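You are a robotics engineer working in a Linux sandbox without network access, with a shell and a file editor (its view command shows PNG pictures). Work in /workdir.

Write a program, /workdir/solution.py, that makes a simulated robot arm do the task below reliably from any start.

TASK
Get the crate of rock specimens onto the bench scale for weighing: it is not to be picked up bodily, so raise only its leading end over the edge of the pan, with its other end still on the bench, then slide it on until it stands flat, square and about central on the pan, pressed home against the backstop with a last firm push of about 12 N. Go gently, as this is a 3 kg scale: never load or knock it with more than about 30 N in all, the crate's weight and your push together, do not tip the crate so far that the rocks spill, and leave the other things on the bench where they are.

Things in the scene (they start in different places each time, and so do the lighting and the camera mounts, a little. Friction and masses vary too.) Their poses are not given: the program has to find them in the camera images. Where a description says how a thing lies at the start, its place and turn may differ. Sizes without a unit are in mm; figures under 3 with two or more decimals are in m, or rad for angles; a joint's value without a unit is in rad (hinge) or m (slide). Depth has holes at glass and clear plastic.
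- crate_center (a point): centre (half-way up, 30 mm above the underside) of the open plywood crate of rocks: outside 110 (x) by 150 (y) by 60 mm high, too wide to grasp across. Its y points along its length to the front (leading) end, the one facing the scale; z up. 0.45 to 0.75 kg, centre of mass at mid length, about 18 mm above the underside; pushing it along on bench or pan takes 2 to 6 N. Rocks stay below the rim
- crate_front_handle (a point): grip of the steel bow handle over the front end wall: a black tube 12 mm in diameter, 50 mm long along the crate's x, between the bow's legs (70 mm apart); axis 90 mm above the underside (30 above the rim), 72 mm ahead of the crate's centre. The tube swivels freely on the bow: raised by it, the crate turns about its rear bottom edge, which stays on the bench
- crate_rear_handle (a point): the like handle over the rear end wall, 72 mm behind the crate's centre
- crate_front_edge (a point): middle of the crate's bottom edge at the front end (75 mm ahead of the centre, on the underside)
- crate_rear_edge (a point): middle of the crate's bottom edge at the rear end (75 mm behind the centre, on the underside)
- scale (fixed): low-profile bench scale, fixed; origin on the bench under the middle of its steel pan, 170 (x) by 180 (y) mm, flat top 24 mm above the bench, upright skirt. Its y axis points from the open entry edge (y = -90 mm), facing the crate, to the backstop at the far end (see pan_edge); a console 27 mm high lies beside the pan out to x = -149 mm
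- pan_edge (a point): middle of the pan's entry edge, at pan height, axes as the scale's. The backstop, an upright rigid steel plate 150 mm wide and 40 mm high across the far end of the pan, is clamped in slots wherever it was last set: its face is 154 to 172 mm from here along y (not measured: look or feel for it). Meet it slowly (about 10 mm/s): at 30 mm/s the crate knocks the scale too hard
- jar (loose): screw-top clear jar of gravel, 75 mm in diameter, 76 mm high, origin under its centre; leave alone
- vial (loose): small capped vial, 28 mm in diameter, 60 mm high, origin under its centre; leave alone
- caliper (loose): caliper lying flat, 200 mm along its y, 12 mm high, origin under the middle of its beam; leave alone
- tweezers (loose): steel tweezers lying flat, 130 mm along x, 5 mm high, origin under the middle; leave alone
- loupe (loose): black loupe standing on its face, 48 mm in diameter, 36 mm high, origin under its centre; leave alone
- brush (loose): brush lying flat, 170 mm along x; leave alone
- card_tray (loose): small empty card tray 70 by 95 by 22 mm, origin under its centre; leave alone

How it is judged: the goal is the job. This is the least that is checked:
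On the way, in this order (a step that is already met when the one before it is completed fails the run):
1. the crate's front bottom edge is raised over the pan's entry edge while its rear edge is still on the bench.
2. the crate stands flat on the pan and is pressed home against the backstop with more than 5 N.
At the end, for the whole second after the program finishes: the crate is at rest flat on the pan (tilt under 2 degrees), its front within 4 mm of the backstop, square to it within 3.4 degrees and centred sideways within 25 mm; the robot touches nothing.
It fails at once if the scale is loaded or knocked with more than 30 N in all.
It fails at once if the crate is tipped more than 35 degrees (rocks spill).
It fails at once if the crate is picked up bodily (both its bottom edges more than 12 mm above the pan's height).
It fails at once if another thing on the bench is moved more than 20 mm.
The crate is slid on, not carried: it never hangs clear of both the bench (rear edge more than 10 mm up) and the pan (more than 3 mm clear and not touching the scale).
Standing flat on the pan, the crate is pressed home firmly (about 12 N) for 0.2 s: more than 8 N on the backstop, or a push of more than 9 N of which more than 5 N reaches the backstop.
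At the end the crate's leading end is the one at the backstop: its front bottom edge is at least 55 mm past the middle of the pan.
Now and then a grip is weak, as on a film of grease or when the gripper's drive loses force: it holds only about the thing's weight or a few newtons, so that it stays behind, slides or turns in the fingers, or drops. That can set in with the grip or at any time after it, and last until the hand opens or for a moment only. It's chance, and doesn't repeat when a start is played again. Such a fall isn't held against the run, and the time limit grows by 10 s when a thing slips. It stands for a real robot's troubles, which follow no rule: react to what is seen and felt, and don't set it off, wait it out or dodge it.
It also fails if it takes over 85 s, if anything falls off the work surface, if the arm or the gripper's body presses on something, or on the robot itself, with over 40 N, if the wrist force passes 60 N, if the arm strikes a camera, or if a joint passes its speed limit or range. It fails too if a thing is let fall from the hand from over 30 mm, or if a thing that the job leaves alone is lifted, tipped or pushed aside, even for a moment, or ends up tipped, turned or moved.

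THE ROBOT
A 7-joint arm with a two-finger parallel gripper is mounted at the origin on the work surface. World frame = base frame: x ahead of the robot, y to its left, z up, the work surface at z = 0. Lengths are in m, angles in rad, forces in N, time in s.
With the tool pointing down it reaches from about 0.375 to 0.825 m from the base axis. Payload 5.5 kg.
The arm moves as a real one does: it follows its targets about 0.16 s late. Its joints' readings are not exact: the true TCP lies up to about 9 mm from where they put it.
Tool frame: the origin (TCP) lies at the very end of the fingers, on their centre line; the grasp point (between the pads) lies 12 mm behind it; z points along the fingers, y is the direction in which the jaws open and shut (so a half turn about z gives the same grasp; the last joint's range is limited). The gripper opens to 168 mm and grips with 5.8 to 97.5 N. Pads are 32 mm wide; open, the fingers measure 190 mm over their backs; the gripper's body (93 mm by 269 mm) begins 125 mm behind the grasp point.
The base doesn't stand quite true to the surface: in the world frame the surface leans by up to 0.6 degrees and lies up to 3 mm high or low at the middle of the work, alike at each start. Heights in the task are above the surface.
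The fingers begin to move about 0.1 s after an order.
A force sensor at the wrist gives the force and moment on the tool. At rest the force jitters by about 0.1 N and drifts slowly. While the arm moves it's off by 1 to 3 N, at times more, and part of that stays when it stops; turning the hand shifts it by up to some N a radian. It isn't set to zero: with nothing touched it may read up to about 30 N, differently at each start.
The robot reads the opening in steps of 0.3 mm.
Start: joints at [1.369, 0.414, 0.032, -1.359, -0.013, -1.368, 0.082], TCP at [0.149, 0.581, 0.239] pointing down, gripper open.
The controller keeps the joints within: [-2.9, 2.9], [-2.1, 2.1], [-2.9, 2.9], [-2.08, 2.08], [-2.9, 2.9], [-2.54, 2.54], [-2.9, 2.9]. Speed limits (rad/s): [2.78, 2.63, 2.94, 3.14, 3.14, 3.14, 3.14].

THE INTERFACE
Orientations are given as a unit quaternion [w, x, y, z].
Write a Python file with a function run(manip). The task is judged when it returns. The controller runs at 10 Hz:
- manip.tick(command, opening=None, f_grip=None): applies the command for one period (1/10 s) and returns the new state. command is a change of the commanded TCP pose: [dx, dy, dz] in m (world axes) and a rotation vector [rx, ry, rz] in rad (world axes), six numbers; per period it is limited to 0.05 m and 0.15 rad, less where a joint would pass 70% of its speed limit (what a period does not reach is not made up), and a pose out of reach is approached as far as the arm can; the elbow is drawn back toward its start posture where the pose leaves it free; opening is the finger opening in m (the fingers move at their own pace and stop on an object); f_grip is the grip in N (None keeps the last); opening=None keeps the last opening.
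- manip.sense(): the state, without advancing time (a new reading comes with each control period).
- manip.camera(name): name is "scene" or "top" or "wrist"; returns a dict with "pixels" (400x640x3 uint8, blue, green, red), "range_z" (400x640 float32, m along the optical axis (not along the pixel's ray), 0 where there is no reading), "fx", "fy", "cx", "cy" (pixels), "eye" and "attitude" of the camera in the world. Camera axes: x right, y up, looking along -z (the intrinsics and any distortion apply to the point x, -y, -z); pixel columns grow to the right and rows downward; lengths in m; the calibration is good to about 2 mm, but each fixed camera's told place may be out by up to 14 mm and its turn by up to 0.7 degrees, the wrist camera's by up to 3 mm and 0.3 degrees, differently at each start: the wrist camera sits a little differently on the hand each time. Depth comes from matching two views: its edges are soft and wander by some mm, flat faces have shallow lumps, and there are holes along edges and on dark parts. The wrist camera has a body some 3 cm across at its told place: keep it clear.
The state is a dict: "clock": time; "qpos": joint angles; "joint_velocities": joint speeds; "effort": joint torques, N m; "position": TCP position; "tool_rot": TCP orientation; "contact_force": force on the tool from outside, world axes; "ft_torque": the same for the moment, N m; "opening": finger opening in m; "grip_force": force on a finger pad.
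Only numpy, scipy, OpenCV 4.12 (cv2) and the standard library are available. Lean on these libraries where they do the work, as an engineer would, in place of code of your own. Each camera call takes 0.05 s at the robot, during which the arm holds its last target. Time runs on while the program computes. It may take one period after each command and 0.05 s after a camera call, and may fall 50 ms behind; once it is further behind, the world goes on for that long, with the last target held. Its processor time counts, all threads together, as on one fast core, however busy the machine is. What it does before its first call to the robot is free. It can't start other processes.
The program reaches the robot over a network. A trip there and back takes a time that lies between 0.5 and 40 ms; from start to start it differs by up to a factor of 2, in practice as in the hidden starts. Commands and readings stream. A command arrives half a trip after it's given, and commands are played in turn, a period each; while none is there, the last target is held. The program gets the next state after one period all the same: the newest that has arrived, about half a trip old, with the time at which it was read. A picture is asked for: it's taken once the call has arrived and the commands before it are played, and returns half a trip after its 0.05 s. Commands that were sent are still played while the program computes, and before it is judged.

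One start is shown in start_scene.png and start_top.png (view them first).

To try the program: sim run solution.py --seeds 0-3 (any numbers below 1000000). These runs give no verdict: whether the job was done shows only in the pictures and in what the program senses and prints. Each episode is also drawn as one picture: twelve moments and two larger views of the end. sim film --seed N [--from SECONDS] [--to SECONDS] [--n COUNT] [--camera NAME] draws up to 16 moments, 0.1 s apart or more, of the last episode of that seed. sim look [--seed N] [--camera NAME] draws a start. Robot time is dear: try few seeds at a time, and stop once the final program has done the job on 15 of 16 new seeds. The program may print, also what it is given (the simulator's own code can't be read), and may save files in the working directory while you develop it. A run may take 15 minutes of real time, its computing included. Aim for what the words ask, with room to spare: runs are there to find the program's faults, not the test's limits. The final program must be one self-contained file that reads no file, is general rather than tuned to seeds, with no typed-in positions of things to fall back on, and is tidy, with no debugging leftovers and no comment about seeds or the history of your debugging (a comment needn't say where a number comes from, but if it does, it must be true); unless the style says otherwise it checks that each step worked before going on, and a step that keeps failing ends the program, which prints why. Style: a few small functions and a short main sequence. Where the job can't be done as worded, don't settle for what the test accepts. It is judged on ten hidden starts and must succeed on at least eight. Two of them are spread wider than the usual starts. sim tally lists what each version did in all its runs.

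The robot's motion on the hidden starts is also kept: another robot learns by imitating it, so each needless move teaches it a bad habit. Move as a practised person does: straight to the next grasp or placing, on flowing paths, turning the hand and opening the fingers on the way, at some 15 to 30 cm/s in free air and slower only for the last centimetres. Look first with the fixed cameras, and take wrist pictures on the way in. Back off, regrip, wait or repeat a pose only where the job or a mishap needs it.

View /workdir/start_scene.png

View /workdir/start_top.png

```bash
cd /workdir; ls -la; sim --help; sim run --help; sim look --help; sim film --help; nproc
```

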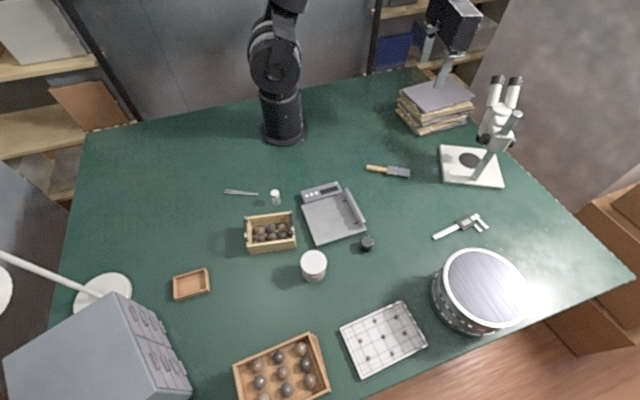

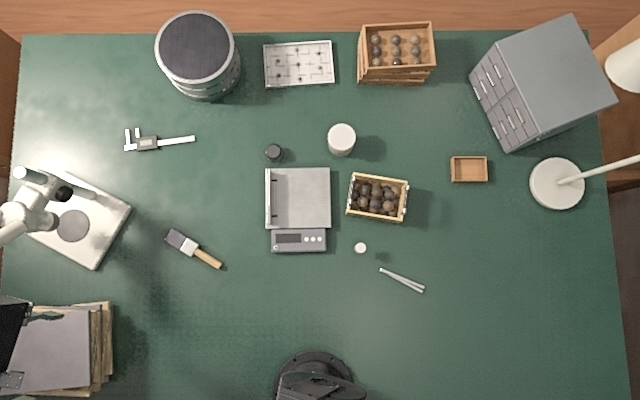

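```text
total 716
drwxr-xr-x  3 agent agent   4096 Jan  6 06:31 .
drwxr-xr-x 23 root  root    4096 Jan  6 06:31 ..
drwxr-xr-x  2 agent agent   4096 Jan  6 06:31 pics
-rw-r--r--  1 agent agent 369177 Jan  1  1970 start_scene.png
-rw-r--r--  1 agent agent 347564 Jan  1  1970 start_top.png
usage: sim [-h] {run,look,film,tally} ...

positional arguments:
  {run,look,film,tally}

options:
  -h, --help            show this help message and exit
usage: sim run [-h] [--seeds SEEDS] [--film] program

positional arguments:
  program

options:
  -h, --help     show this help message and exit
  --seeds SEEDS
  --film
usage: sim look [-h] [--seed SEED] [--camera CAMERA]

options:
  -h, --help       show this help message and exit
  --seed SEED
  --camera CAMERA
usage: sim film [-h] [--seed SEED] [--from START] [--to STOP] [--n N]
                [--camera CAMERA]

options:
  -h, --help       show this help message and exit
  --seed SEED
  --from START
  --to STOP
  --n N
  --camera CAMERA
4
```

```bash
cd /workdir; mkdir -p data; cat > cap.py <<'E'
import pickle, time, os, numpy as np
def run(manip):
    s=manip.sense()
    d={n:manip.camera(n) for n in ("top","scene","wrist")}
    d['state']=s
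    print(s)
    for n in ("top","scene","wrist"): print(n,{k:v for k,v in d[n].items() if k not in('pixels','range_z')})
    i=len([f for f in os.listdir('data') if f.startswith('cap')])
    pickle.dump(d,open('data/cap%d_%d.pkl'%(i,int(abs(d['top']['eye'][0])*1e6)),'wb'))
E
sim run cap.py --seeds 0-5; ls data pics; python3 -c "import matplotlib; print(matplotlib.__version__)"
```

```text
seed 0: ran (1.56 s)
  peaks (forces smoothed over 0.04 s; joint_speed as a share of its limit): {'wrist_N': 0.07, 'joint_speed': 0.0}
  printed:
    {'clock': 0.0, 'qpos': array([ 1.36850034,  0.41456229,  0.03215278, -1.35974944, -0.01312553,
           -1.36839735,  0.08150252]), 'joint_velocities': array([-8.57574731e-04, -3.75758338e-04, -7.49495783e-04, -1.18002404e-04,
            8.29075435e-04,  1.52467473e-03, -9.07939833e-05]), 'effort': array([-1.58649724e-01, -8.95154681e+01, -3.65455406e+00,  3.52345279e+01,
           -2.14542549e+00, -7.48234626e-02,  3.60092581e-03]), 'position': array([0.1493639 , 0.58085334, 0.23800543]), 'tool_rot': array([ 2.72089416e-04,  7.90274397e-01,  6.12752943e-01, -3.66796852e-04]), 'contact_force': array([ 2.41029344,  4.43574768, -7.41732078]), 'ft_torque': array([ 0.11471918, -0.14845135, -0.05499575]), 'grip_force': 0.0, 'opening': 0.16771999999999998}
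    top {'fx': 435.2748490301239, 'fy': 435.2748490301239, 'cx': 321.0453976419089, 'cy': 201.0227450246718, 'eye': array([ 0.31537476, -0.02306431,  1.20362701]), 'attitude': array([-0.6996767 , -0.06297044,  0.06681841,  0.70853549])}
    scene {'fx': 284.15649359618834, 'fy': 284.15649359618834, 'cx': 320.03111213664886, 'cy': 202.27525567905627, 'eye': array([ 1.0053739 , -0.18983308,  0.87043699]), 'attitude': array([0.7782057 , 0.23813456, 0.1677653 , 0.55636555])}
    wrist {'fx': 289.6895849383653, 'fy': 289.6895849383653, 'cx': 315.64720175789324, 'cy': 198.2889638432264, 'eye': array([0.15875762, 0.64771892, 0.47509286]), 'attitude': array([ 0.98756114, -0.09457278,  0.01098177, -0.1251335 ])}
seed 1: ran (1.52 s)
  peaks (forces smoothed over 0.04 s; joint_speed as a share of its limit): {'wrist_N': 0.07, 'joint_speed': 0.0}
  printed:
    {'clock': 0.0, 'qpos': array([ 1.36850184,  0.41456367,  0.03215067, -1.35975094, -0.01312511,
           -1.36839336,  0.08149954]), 'joint_velocities': array([-7.28505079e-04, -4.79676338e-05,  9.34468510e-04,  6.45567328e-04,
            9.39869694e-04,  8.54702468e-04,  1.62076991e-04]), 'effort': array([-1.58124696e-01, -8.95115614e+01, -3.65267596e+00,  3.52391784e+01,
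           -2.14194544e+00, -7.33230112e-02,  3.53975720e-03]), 'position': array([0.14936413, 0.58085393, 0.23800408]), 'tool_rot': array([ 2.71865015e-04,  7.90273632e-01,  6.12753930e-01, -3.66270422e-04]), 'contact_force': array([ 0.60617533, -4.3690693 , -1.91644303]), 'ft_torque': array([-0.04422832, -0.00187793, -0.04151101]), 'grip_force': 0.0, 'opening': 0.16771999999999998}
    top {'fx': 435.2748490301239, 'fy': 435.2748490301239, 'cx': 321.0453976419089, 'cy': 201.0227450246718, 'eye': array([ 0.28711565, -0.00974197,  1.21899992]), 'attitude': array([-0.696634  , -0.06897847,  0.06640908,  0.71100835])}
    scene {'fx': 284.15649359618834, 'fy': 284.15649359618834, 'cx': 320.03111213664886, 'cy': 202.27525567905627, 'eye': array([ 1.01194995, -0.2113071 ,  0.82601406]), 'attitude': array([0.78739169, 0.252283  , 0.16878957, 0.53654235])}
    wrist {'fx': 289.6895849383653, 'fy': 289.6895849383653, 'cx': 315.64720175789324, 'cy': 198.2889638432264, 'eye': array([0.15875503, 0.6477201 , 0.47509047]), 'attitude': array([ 0.98756115, -0.09457266,  0.01098183, -0.12513345])}
seed 2: ran (1.52 s)
  peaks (forces smoothed over 0.04 s; joint_speed as a share of its limit): {'wrist_N': 0.07, 'joint_speed': 0.0}
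  printed:
    {'clock': 0.0, 'qpos': array([ 1.36850387,  0.41456372,  0.03215164, -1.35974958, -0.01312675,
           -1.36839215,  0.08150054]), 'joint_velocities': array([ 0.00057527,  0.00030419,  0.00051044, -0.00076147,  0.00083091,
            0.00040434, -0.00011076]), 'effort': array([-1.58720203e-01, -8.95151473e+01, -3.65851485e+00,  3.52344852e+01,
           -2.14435520e+00, -7.45583195e-02, -6.24801699e-04]), 'position': array([0.14936335, 0.58085559, 0.23800464]), 'tool_rot': array([ 2.71460825e-04,  7.90272950e-01,  6.12754810e-01, -3.64924659e-04]), 'contact_force': array([-0.1819712 , -1.54950159, -6.40269288]), 'ft_torque': array([ 0.0469373 ,  0.09960739, -0.02799731]), 'grip_force': 0.0, 'opening': 0.16771999999999998}
    top {'fx': 435.2748490301239, 'fy': 435.2748490301239, 'cx': 321.0453976419089, 'cy': 201.0227450246718, 'eye': array([0.30542636, 0.00295659, 1.23474121]), 'attitude': array([ 0.70855335,  0.05740174, -0.07707782, -0.6990824 ])}
    scene {'fx': 284.15649359618834, 'fy': 284.15649359618834, 'cx': 320.03111213664886, 'cy': 202.27525567905627, 'eye': array([ 1.02147488, -0.17591642,  0.84727776]), 'attitude': array([0.7740645 , 0.23310629, 0.17602815, 0.56169359])}
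    wrist {'fx': 289.6895849383653, 'fy': 289.6895849383653, 'cx': 315.64720175789324, 'cy': 198.2889638432264, 'eye': array([0.15874986, 0.64772358, 0.4750866 ]), 'attitude': array([ 0.98756115, -0.09457266,  0.01098183, -0.12513345])}
seed 3: ran (1.52 s)
  peaks (forces smoothed over 0.04 s; joint_speed as a share of its limit): {'wrist_N': 0.07, 'joint_speed': 0.0}
  printed:
    {'clock': 0.0, 'qpos': array([ 1.36850241,  0.41456345,  0.03215014, -1.35974975, -0.01312308,
           -1.36839415,  0.08150102]), 'joint_velocities': array([ 0.00011455,  0.00047839, -0.00019269, -0.00055597,  0.00040329,
           -0.00035231, -0.00022586]), 'effort': array([-1.54753871e-01, -8.95134790e+01, -3.65647520e+00,  3.52309174e+01,
           -2.14445677e+00, -7.22907654e-02,  4.35510486e-03]), 'position': array([0.14936328, 0.58085431, 0.2380046 ]), 'tool_rot': array([ 2.71010303e-04,  7.90274192e-01,  6.12753208e-01, -3.66641054e-04]), 'contact_force': array([2.13636548, 0.08840863, 0.38896958]), 'ft_torque': array([-0.00041386, -0.03504132, -0.02434967]), 'grip_force': 0.0, 'opening': 0.16771999999999998}
    top {'fx': 435.2748490301239, 'fy': 435.2748490301239, 'cx': 321.0453976419089, 'cy': 201.0227450246718, 'eye': array([ 0.31857086, -0.0125536 ,  1.23176523]), 'attitude': array([ 0.71315422,  0.05594407, -0.05536339, -0.69657463])}
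    scene {'fx': 284.15649359618834, 'fy': 284.15649359618834, 'cx': 320.03111213664886, 'cy': 202.27525567905627, 'eye': array([ 1.02390588, -0.19092859,  0.85009567]), 'attitude': array([0.77862311, 0.23377758, 0.17310206, 0.5559944 ])}
    wrist {'fx': 289.6895849383653, 'fy': 289.6895849383653, 'cx': 315.64720175789324, 'cy': 198.2889638432264, 'eye': array([0.15875543, 0.64772118, 0.47509162]), 'attitude': array([ 0.98756115, -0.09457266,  0.01098183, -0.12513345])}
seed 4: ran (1.53 s)
  peaks (forces smoothed over 0.04 s; joint_speed as a share of its limit): {'wrist_N': 0.07, 'joint_speed': 0.0}
  printed:
    {'clock': 0.0, 'qpos': array([ 1.3685022 ,  0.41456374,  0.03215122, -1.35974854, -0.01312479,
           -1.36839425,  0.08149775]), 'joint_velocities': array([-2.30131810e-04, -4.02166644e-04, -4.23720908e-04,  9.01616326e-05,
            7.41808745e-04,  7.92299937e-06, -2.28151698e-04]), 'effort': array([-1.57318211e-01, -8.95183090e+01, -3.65790284e+00,  3.52352017e+01,
           -2.14623398e+00, -6.94152117e-02, -1.57120237e-03]), 'position': array([0.14936365, 0.58085498, 0.23800496]), 'tool_rot': array([ 2.71184378e-04,  7.90272850e-01,  6.12754939e-01, -3.65914206e-04]), 'contact_force': array([-5.42693647, -0.54213616, -1.5908469 ]), 'ft_torque': array([ 0.01860278,  0.1584573 , -0.04446998]), 'grip_force': 0.0, 'opening': 0.16771999999999998}
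    top {'fx': 435.2748490301239, 'fy': 435.2748490301239, 'cx': 321.0453976419089, 'cy': 201.0227450246718, 'eye': array([ 0.29129964, -0.02323841,  1.21660801]), 'attitude': array([ 0.70598142,  0.07381553, -0.0637052 , -0.70148639])}
    scene {'fx': 284.15649359618834, 'fy': 284.15649359618834, 'cx': 320.03111213664886, 'cy': 202.27525567905627, 'eye': array([ 1.0197333 , -0.16834046,  0.85695903]), 'attitude': array([0.77416208, 0.24606397, 0.18470264, 0.55318219])}
    wrist {'fx': 289.6895849383653, 'fy': 289.6895849383653, 'cx': 315.64720175789324, 'cy': 198.2889638432264, 'eye': array([0.15875551, 0.64771899, 0.47509045]), 'attitude': array([ 0.98756115, -0.0945727 ,  0.0109819 , -0.12513341])}
seed 5: ran (1.57 s)
  peaks (forces smoothed over 0.04 s; joint_speed as a share of its limit): {'wrist_N': 0.07, 'joint_speed': 0.0}
  printed:
    {'clock': 0.0, 'qpos': array([ 1.36850253,  0.41456214,  0.03215082, -1.35975205, -0.0131245 ,
           -1.36839615,  0.08149729]), 'joint_velocities': array([-0.00040786, -0.00079261,  0.00024989, -0.00013176,  0.00079235,
           -0.00092848, -0.00073989]), 'effort': array([-1.55688731e-01, -8.95192579e+01, -3.65432228e+00,  3.52291192e+01,
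           -2.14693895e+00, -7.55285453e-02,  5.19519622e-03]), 'position': array([0.14936311, 0.58085245, 0.2380045 ]), 'tool_rot': array([ 2.72440835e-04,  7.90272724e-01,  6.12755100e-01, -3.67347357e-04]), 'contact_force': array([ 0.93316179, -5.18753335, -1.04392859]), 'ft_torque': array([-0.30175228, -0.09306249,  0.21960622]), 'grip_force': 0.0, 'opening': 0.16771999999999998}
    top {'fx': 435.2748490301239, 'fy': 435.2748490301239, 'cx': 321.0453976419089, 'cy': 201.0227450246718, 'eye': array([ 3.03016851e-01, -1.14460983e-03,  1.20755257e+00]), 'attitude': array([-0.69726168, -0.05633224,  0.07139729,  0.71102409])}
    scene {'fx': 284.15649359618834, 'fy': 284.15649359618834, 'cx': 320.03111213664886, 'cy': 202.27525567905627, 'eye': array([ 1.01560026, -0.19774964,  0.85449564]), 'attitude': array([0.77853232, 0.23782603, 0.16844129, 0.55583607])}
    wrist {'fx': 289.6895849383653, 'fy': 289.6895849383653, 'cx': 315.64720175789324, 'cy': 198.2889638432264, 'eye': array([0.15875139, 0.64772317, 0.47508828]), 'attitude': array([ 0.98756115, -0.09457272,  0.01098192, -0.1251334 ])}
6 run
data:
cap0_305426.pkl
cap1_287115.pkl
cap2_315374.pkl
cap3_318570.pkl
cap4_303016.pkl
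cap5_291299.pkl

pics:
Traceback (most recent call last):
  File "<string>", line 1, in <module>
    import matplotlib; print(matplotlib.__version__)
    ^^^^^^^^^^^^^^^^^
ModuleNotFoundError: No module named 'matplotlib'
```

```bash
cd /workdir; cat > v1.py <<'E'
import pickle,glob,cv2,numpy as np
from scipy.spatial.transform import Rotation as R
def cloud(c):
    z=c['range_z'];v,u=np.indices(z.shape)
    p=np.stack([(u-c['cx'])/c['fx']*z,-(v-c['cy'])/c['fy']*z,-z],-1)
    return p@R.from_quat(np.roll(c['attitude'],-1)).as_matrix().T+c['eye']
if __name__=='__main__':
  rows=[]
  for f in sorted(glob.glob('data/cap*')):
    d=pickle.load(open(f,'rb'));c=d['top'];P=cloud(c)
    h=cv2.applyColorMap(np.clip((P[...,2]+.02)/.12*255,0,255).astype(np.uint8),cv2.COLORMAP_TURBO);h[c['range_z']==0]=0
    rows.append(cv2.resize(np.hstack([c['pixels'][90:290,170:490],h[90:290,170:490]]),None,fx=1.5,fy=1.5))
  cv2.imwrite('a.png',np.hstack([np.vstack(rows[:3]),np.vstack(rows[3:6])]))
  cv2.imwrite('b.png',np.hstack([d['wrist']['pixels'],d['scene']['pixels']]))
E
python3 v1.py
```

View /workdir/a.png

View /workdir/b.png

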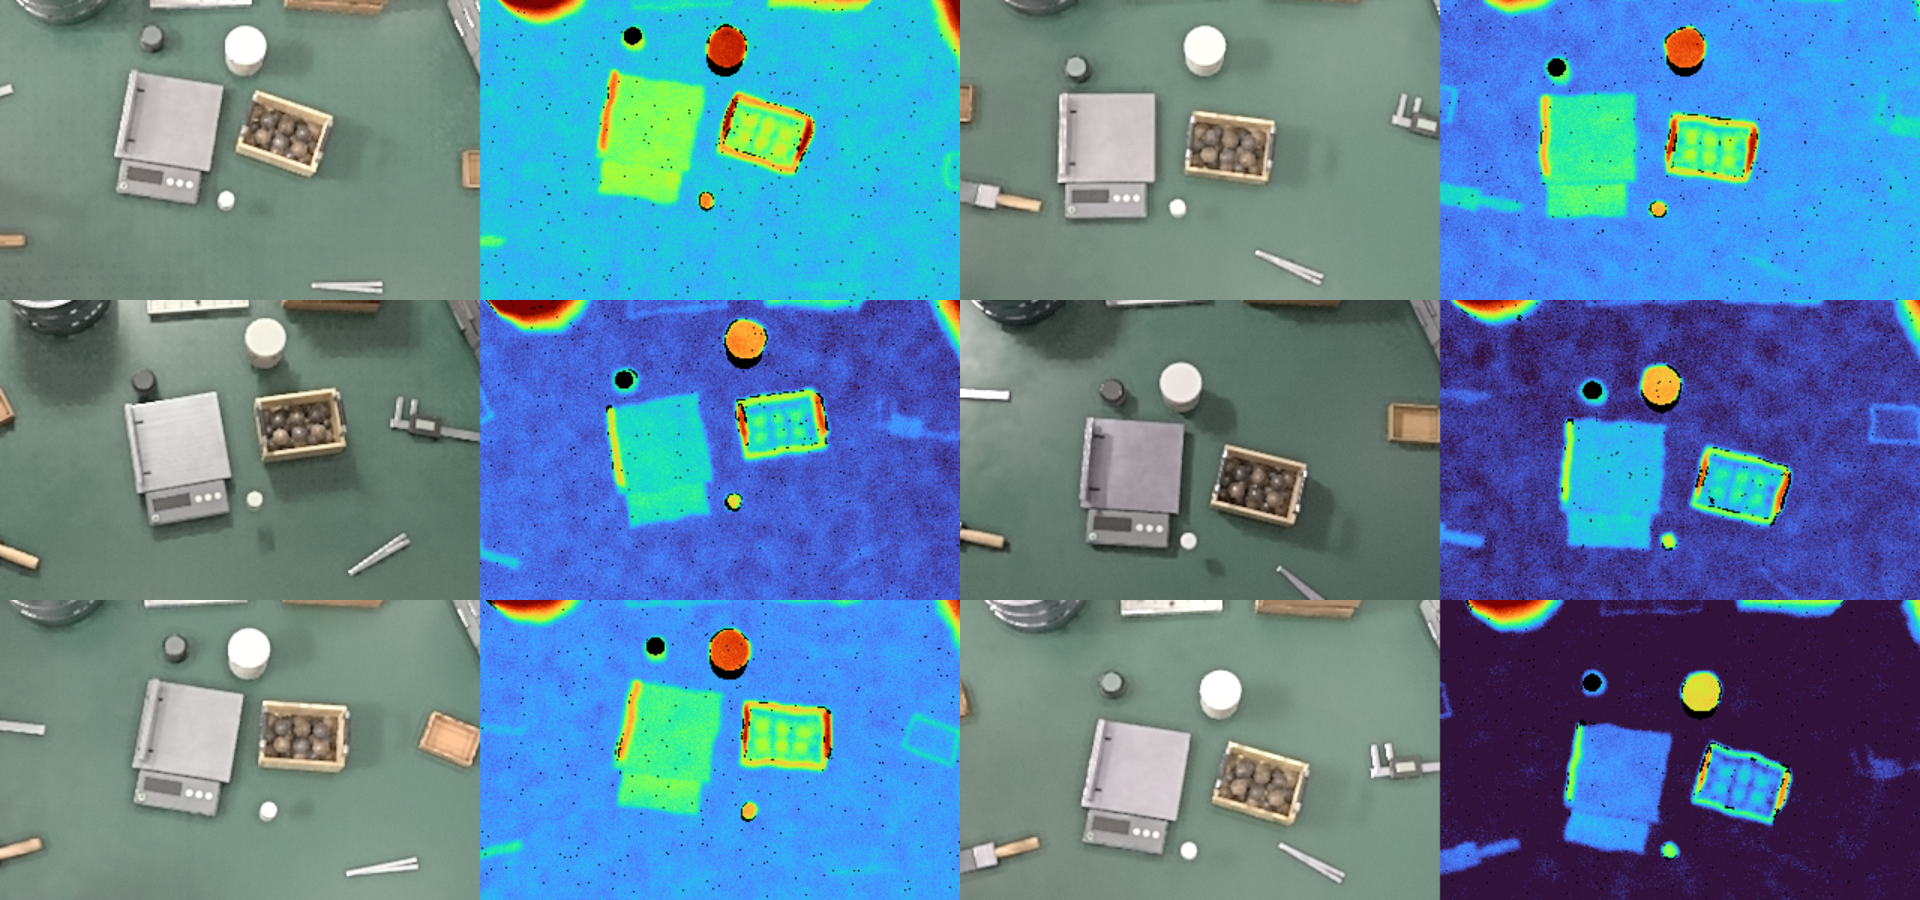

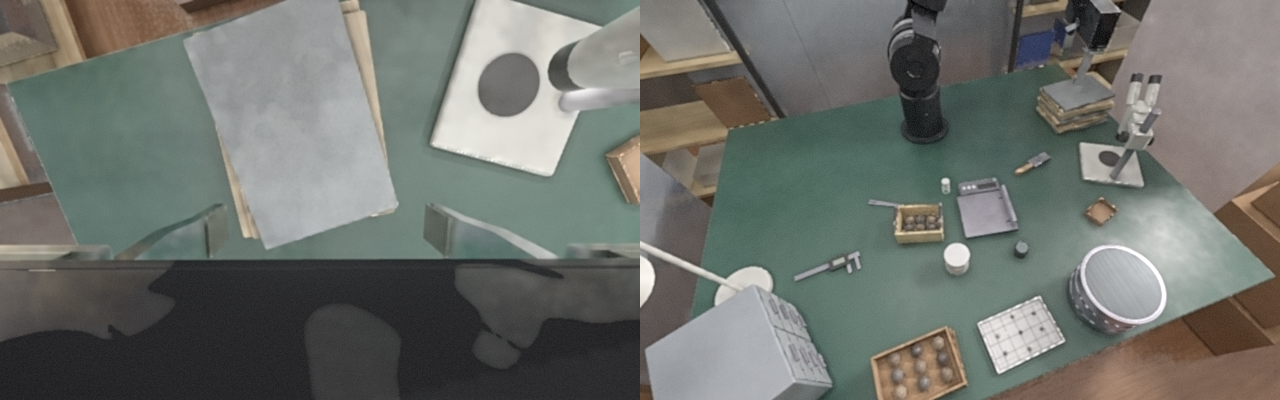

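```bash
cd /workdir; cat > v2.py <<'E'
from v1 import *
rows=[]
for f in sorted(glob.glob('data/cap*'))[:2]:
    d=pickle.load(open(f,'rb'))
    H=np.zeros((600,800),np.float32)
    for n in('top','scene','wrist'):
        P=cloud(d[n])[d[n]['range_z']>0]
        i=((1.1-P[:,0])/.0025).astype(int);j=((1-P[:,1])/.0025).astype(int);k=(i>=0)&(i<600)&(j>=0)&(j<800)
        np.maximum.at(H,(i[k],j[k]),P[k,2])
    H=cv2.dilate(H,np.ones((2,2)))
    h=cv2.applyColorMap(np.clip(H/.5*255,0,255).astype(np.uint8),cv2.COLORMAP_TURBO)
    for x in np.arange(0,1.1,.1):
      for y in np.arange(-1,1,.1): cv2.circle(h,(int((1-y)/.0025),int((1.1-x)/.0025)),1,(255,255,255))
    cv2.line(h,(int((1-.581)/.0025),int((1.1-.149)/.0025)),(int(1.05/.0025),int(.58/.0025)),(255,255,255))
    rows.append(h)
cv2.imwrite('a.png',np.hstack(rows))
c=d['wrist'];P=cloud(c);s=d['state']
T=(P-s['position'])@R.from_quat(np.roll(s['tool_rot'],-1)).as_matrix()
k=(c['range_z']>0)&(T[...,2]<.01)&(abs(T[...,1])<.15)&(abs(T[...,0])<.06)
T=T[k]
for z in np.arange(-.14,.01,.01):
    q=T[(T[:,2]>z)&(T[:,2]<z+.01)&(T[:,1]>0)]
    if len(q):print(round(z,2),len(q),np.percentile(q[:,1],[2,98]).round(4),np.percentile(q[:,0],[2,98]).round(4))
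E
python3 v2.py
```

View /workdir/a.png

```text
-0.14 483 [0.0244 0.1104] [0.0208 0.0275]
-0.13 136 [0.0321 0.122 ] [0.0147 0.0247]
-0.12 317 [0.0838 0.1047] [0.0108 0.0162]
-0.11 332 [0.083  0.1081] [0.0063 0.016 ]
-0.1 386 [0.0831 0.1052] [0.0027 0.0158]
-0.09 421 [0.0874 0.103 ] [-0.0017  0.0161]
-0.08 560 [0.0875 0.1078] [-0.0067  0.0158]
-0.07 539 [0.0855 0.1028] [-0.0108  0.0155]
-0.06 431 [0.0849 0.0968] [-0.013   0.0158]
-0.05 507 [0.0821 0.0936] [-0.0152  0.0152]
-0.04 275 [0.0823 0.1106] [-0.0163  0.0148]
-0.03 261 [0.0822 0.094 ] [-0.0182  0.0151]
-0.02 236 [0.0818 0.0992] [-0.0191  0.0149]
-0.01 119 [0.0817 0.1004] [-0.0308  0.0145]
0.0 36 [0.07   0.1032] [-0.0346  0.0128]
```

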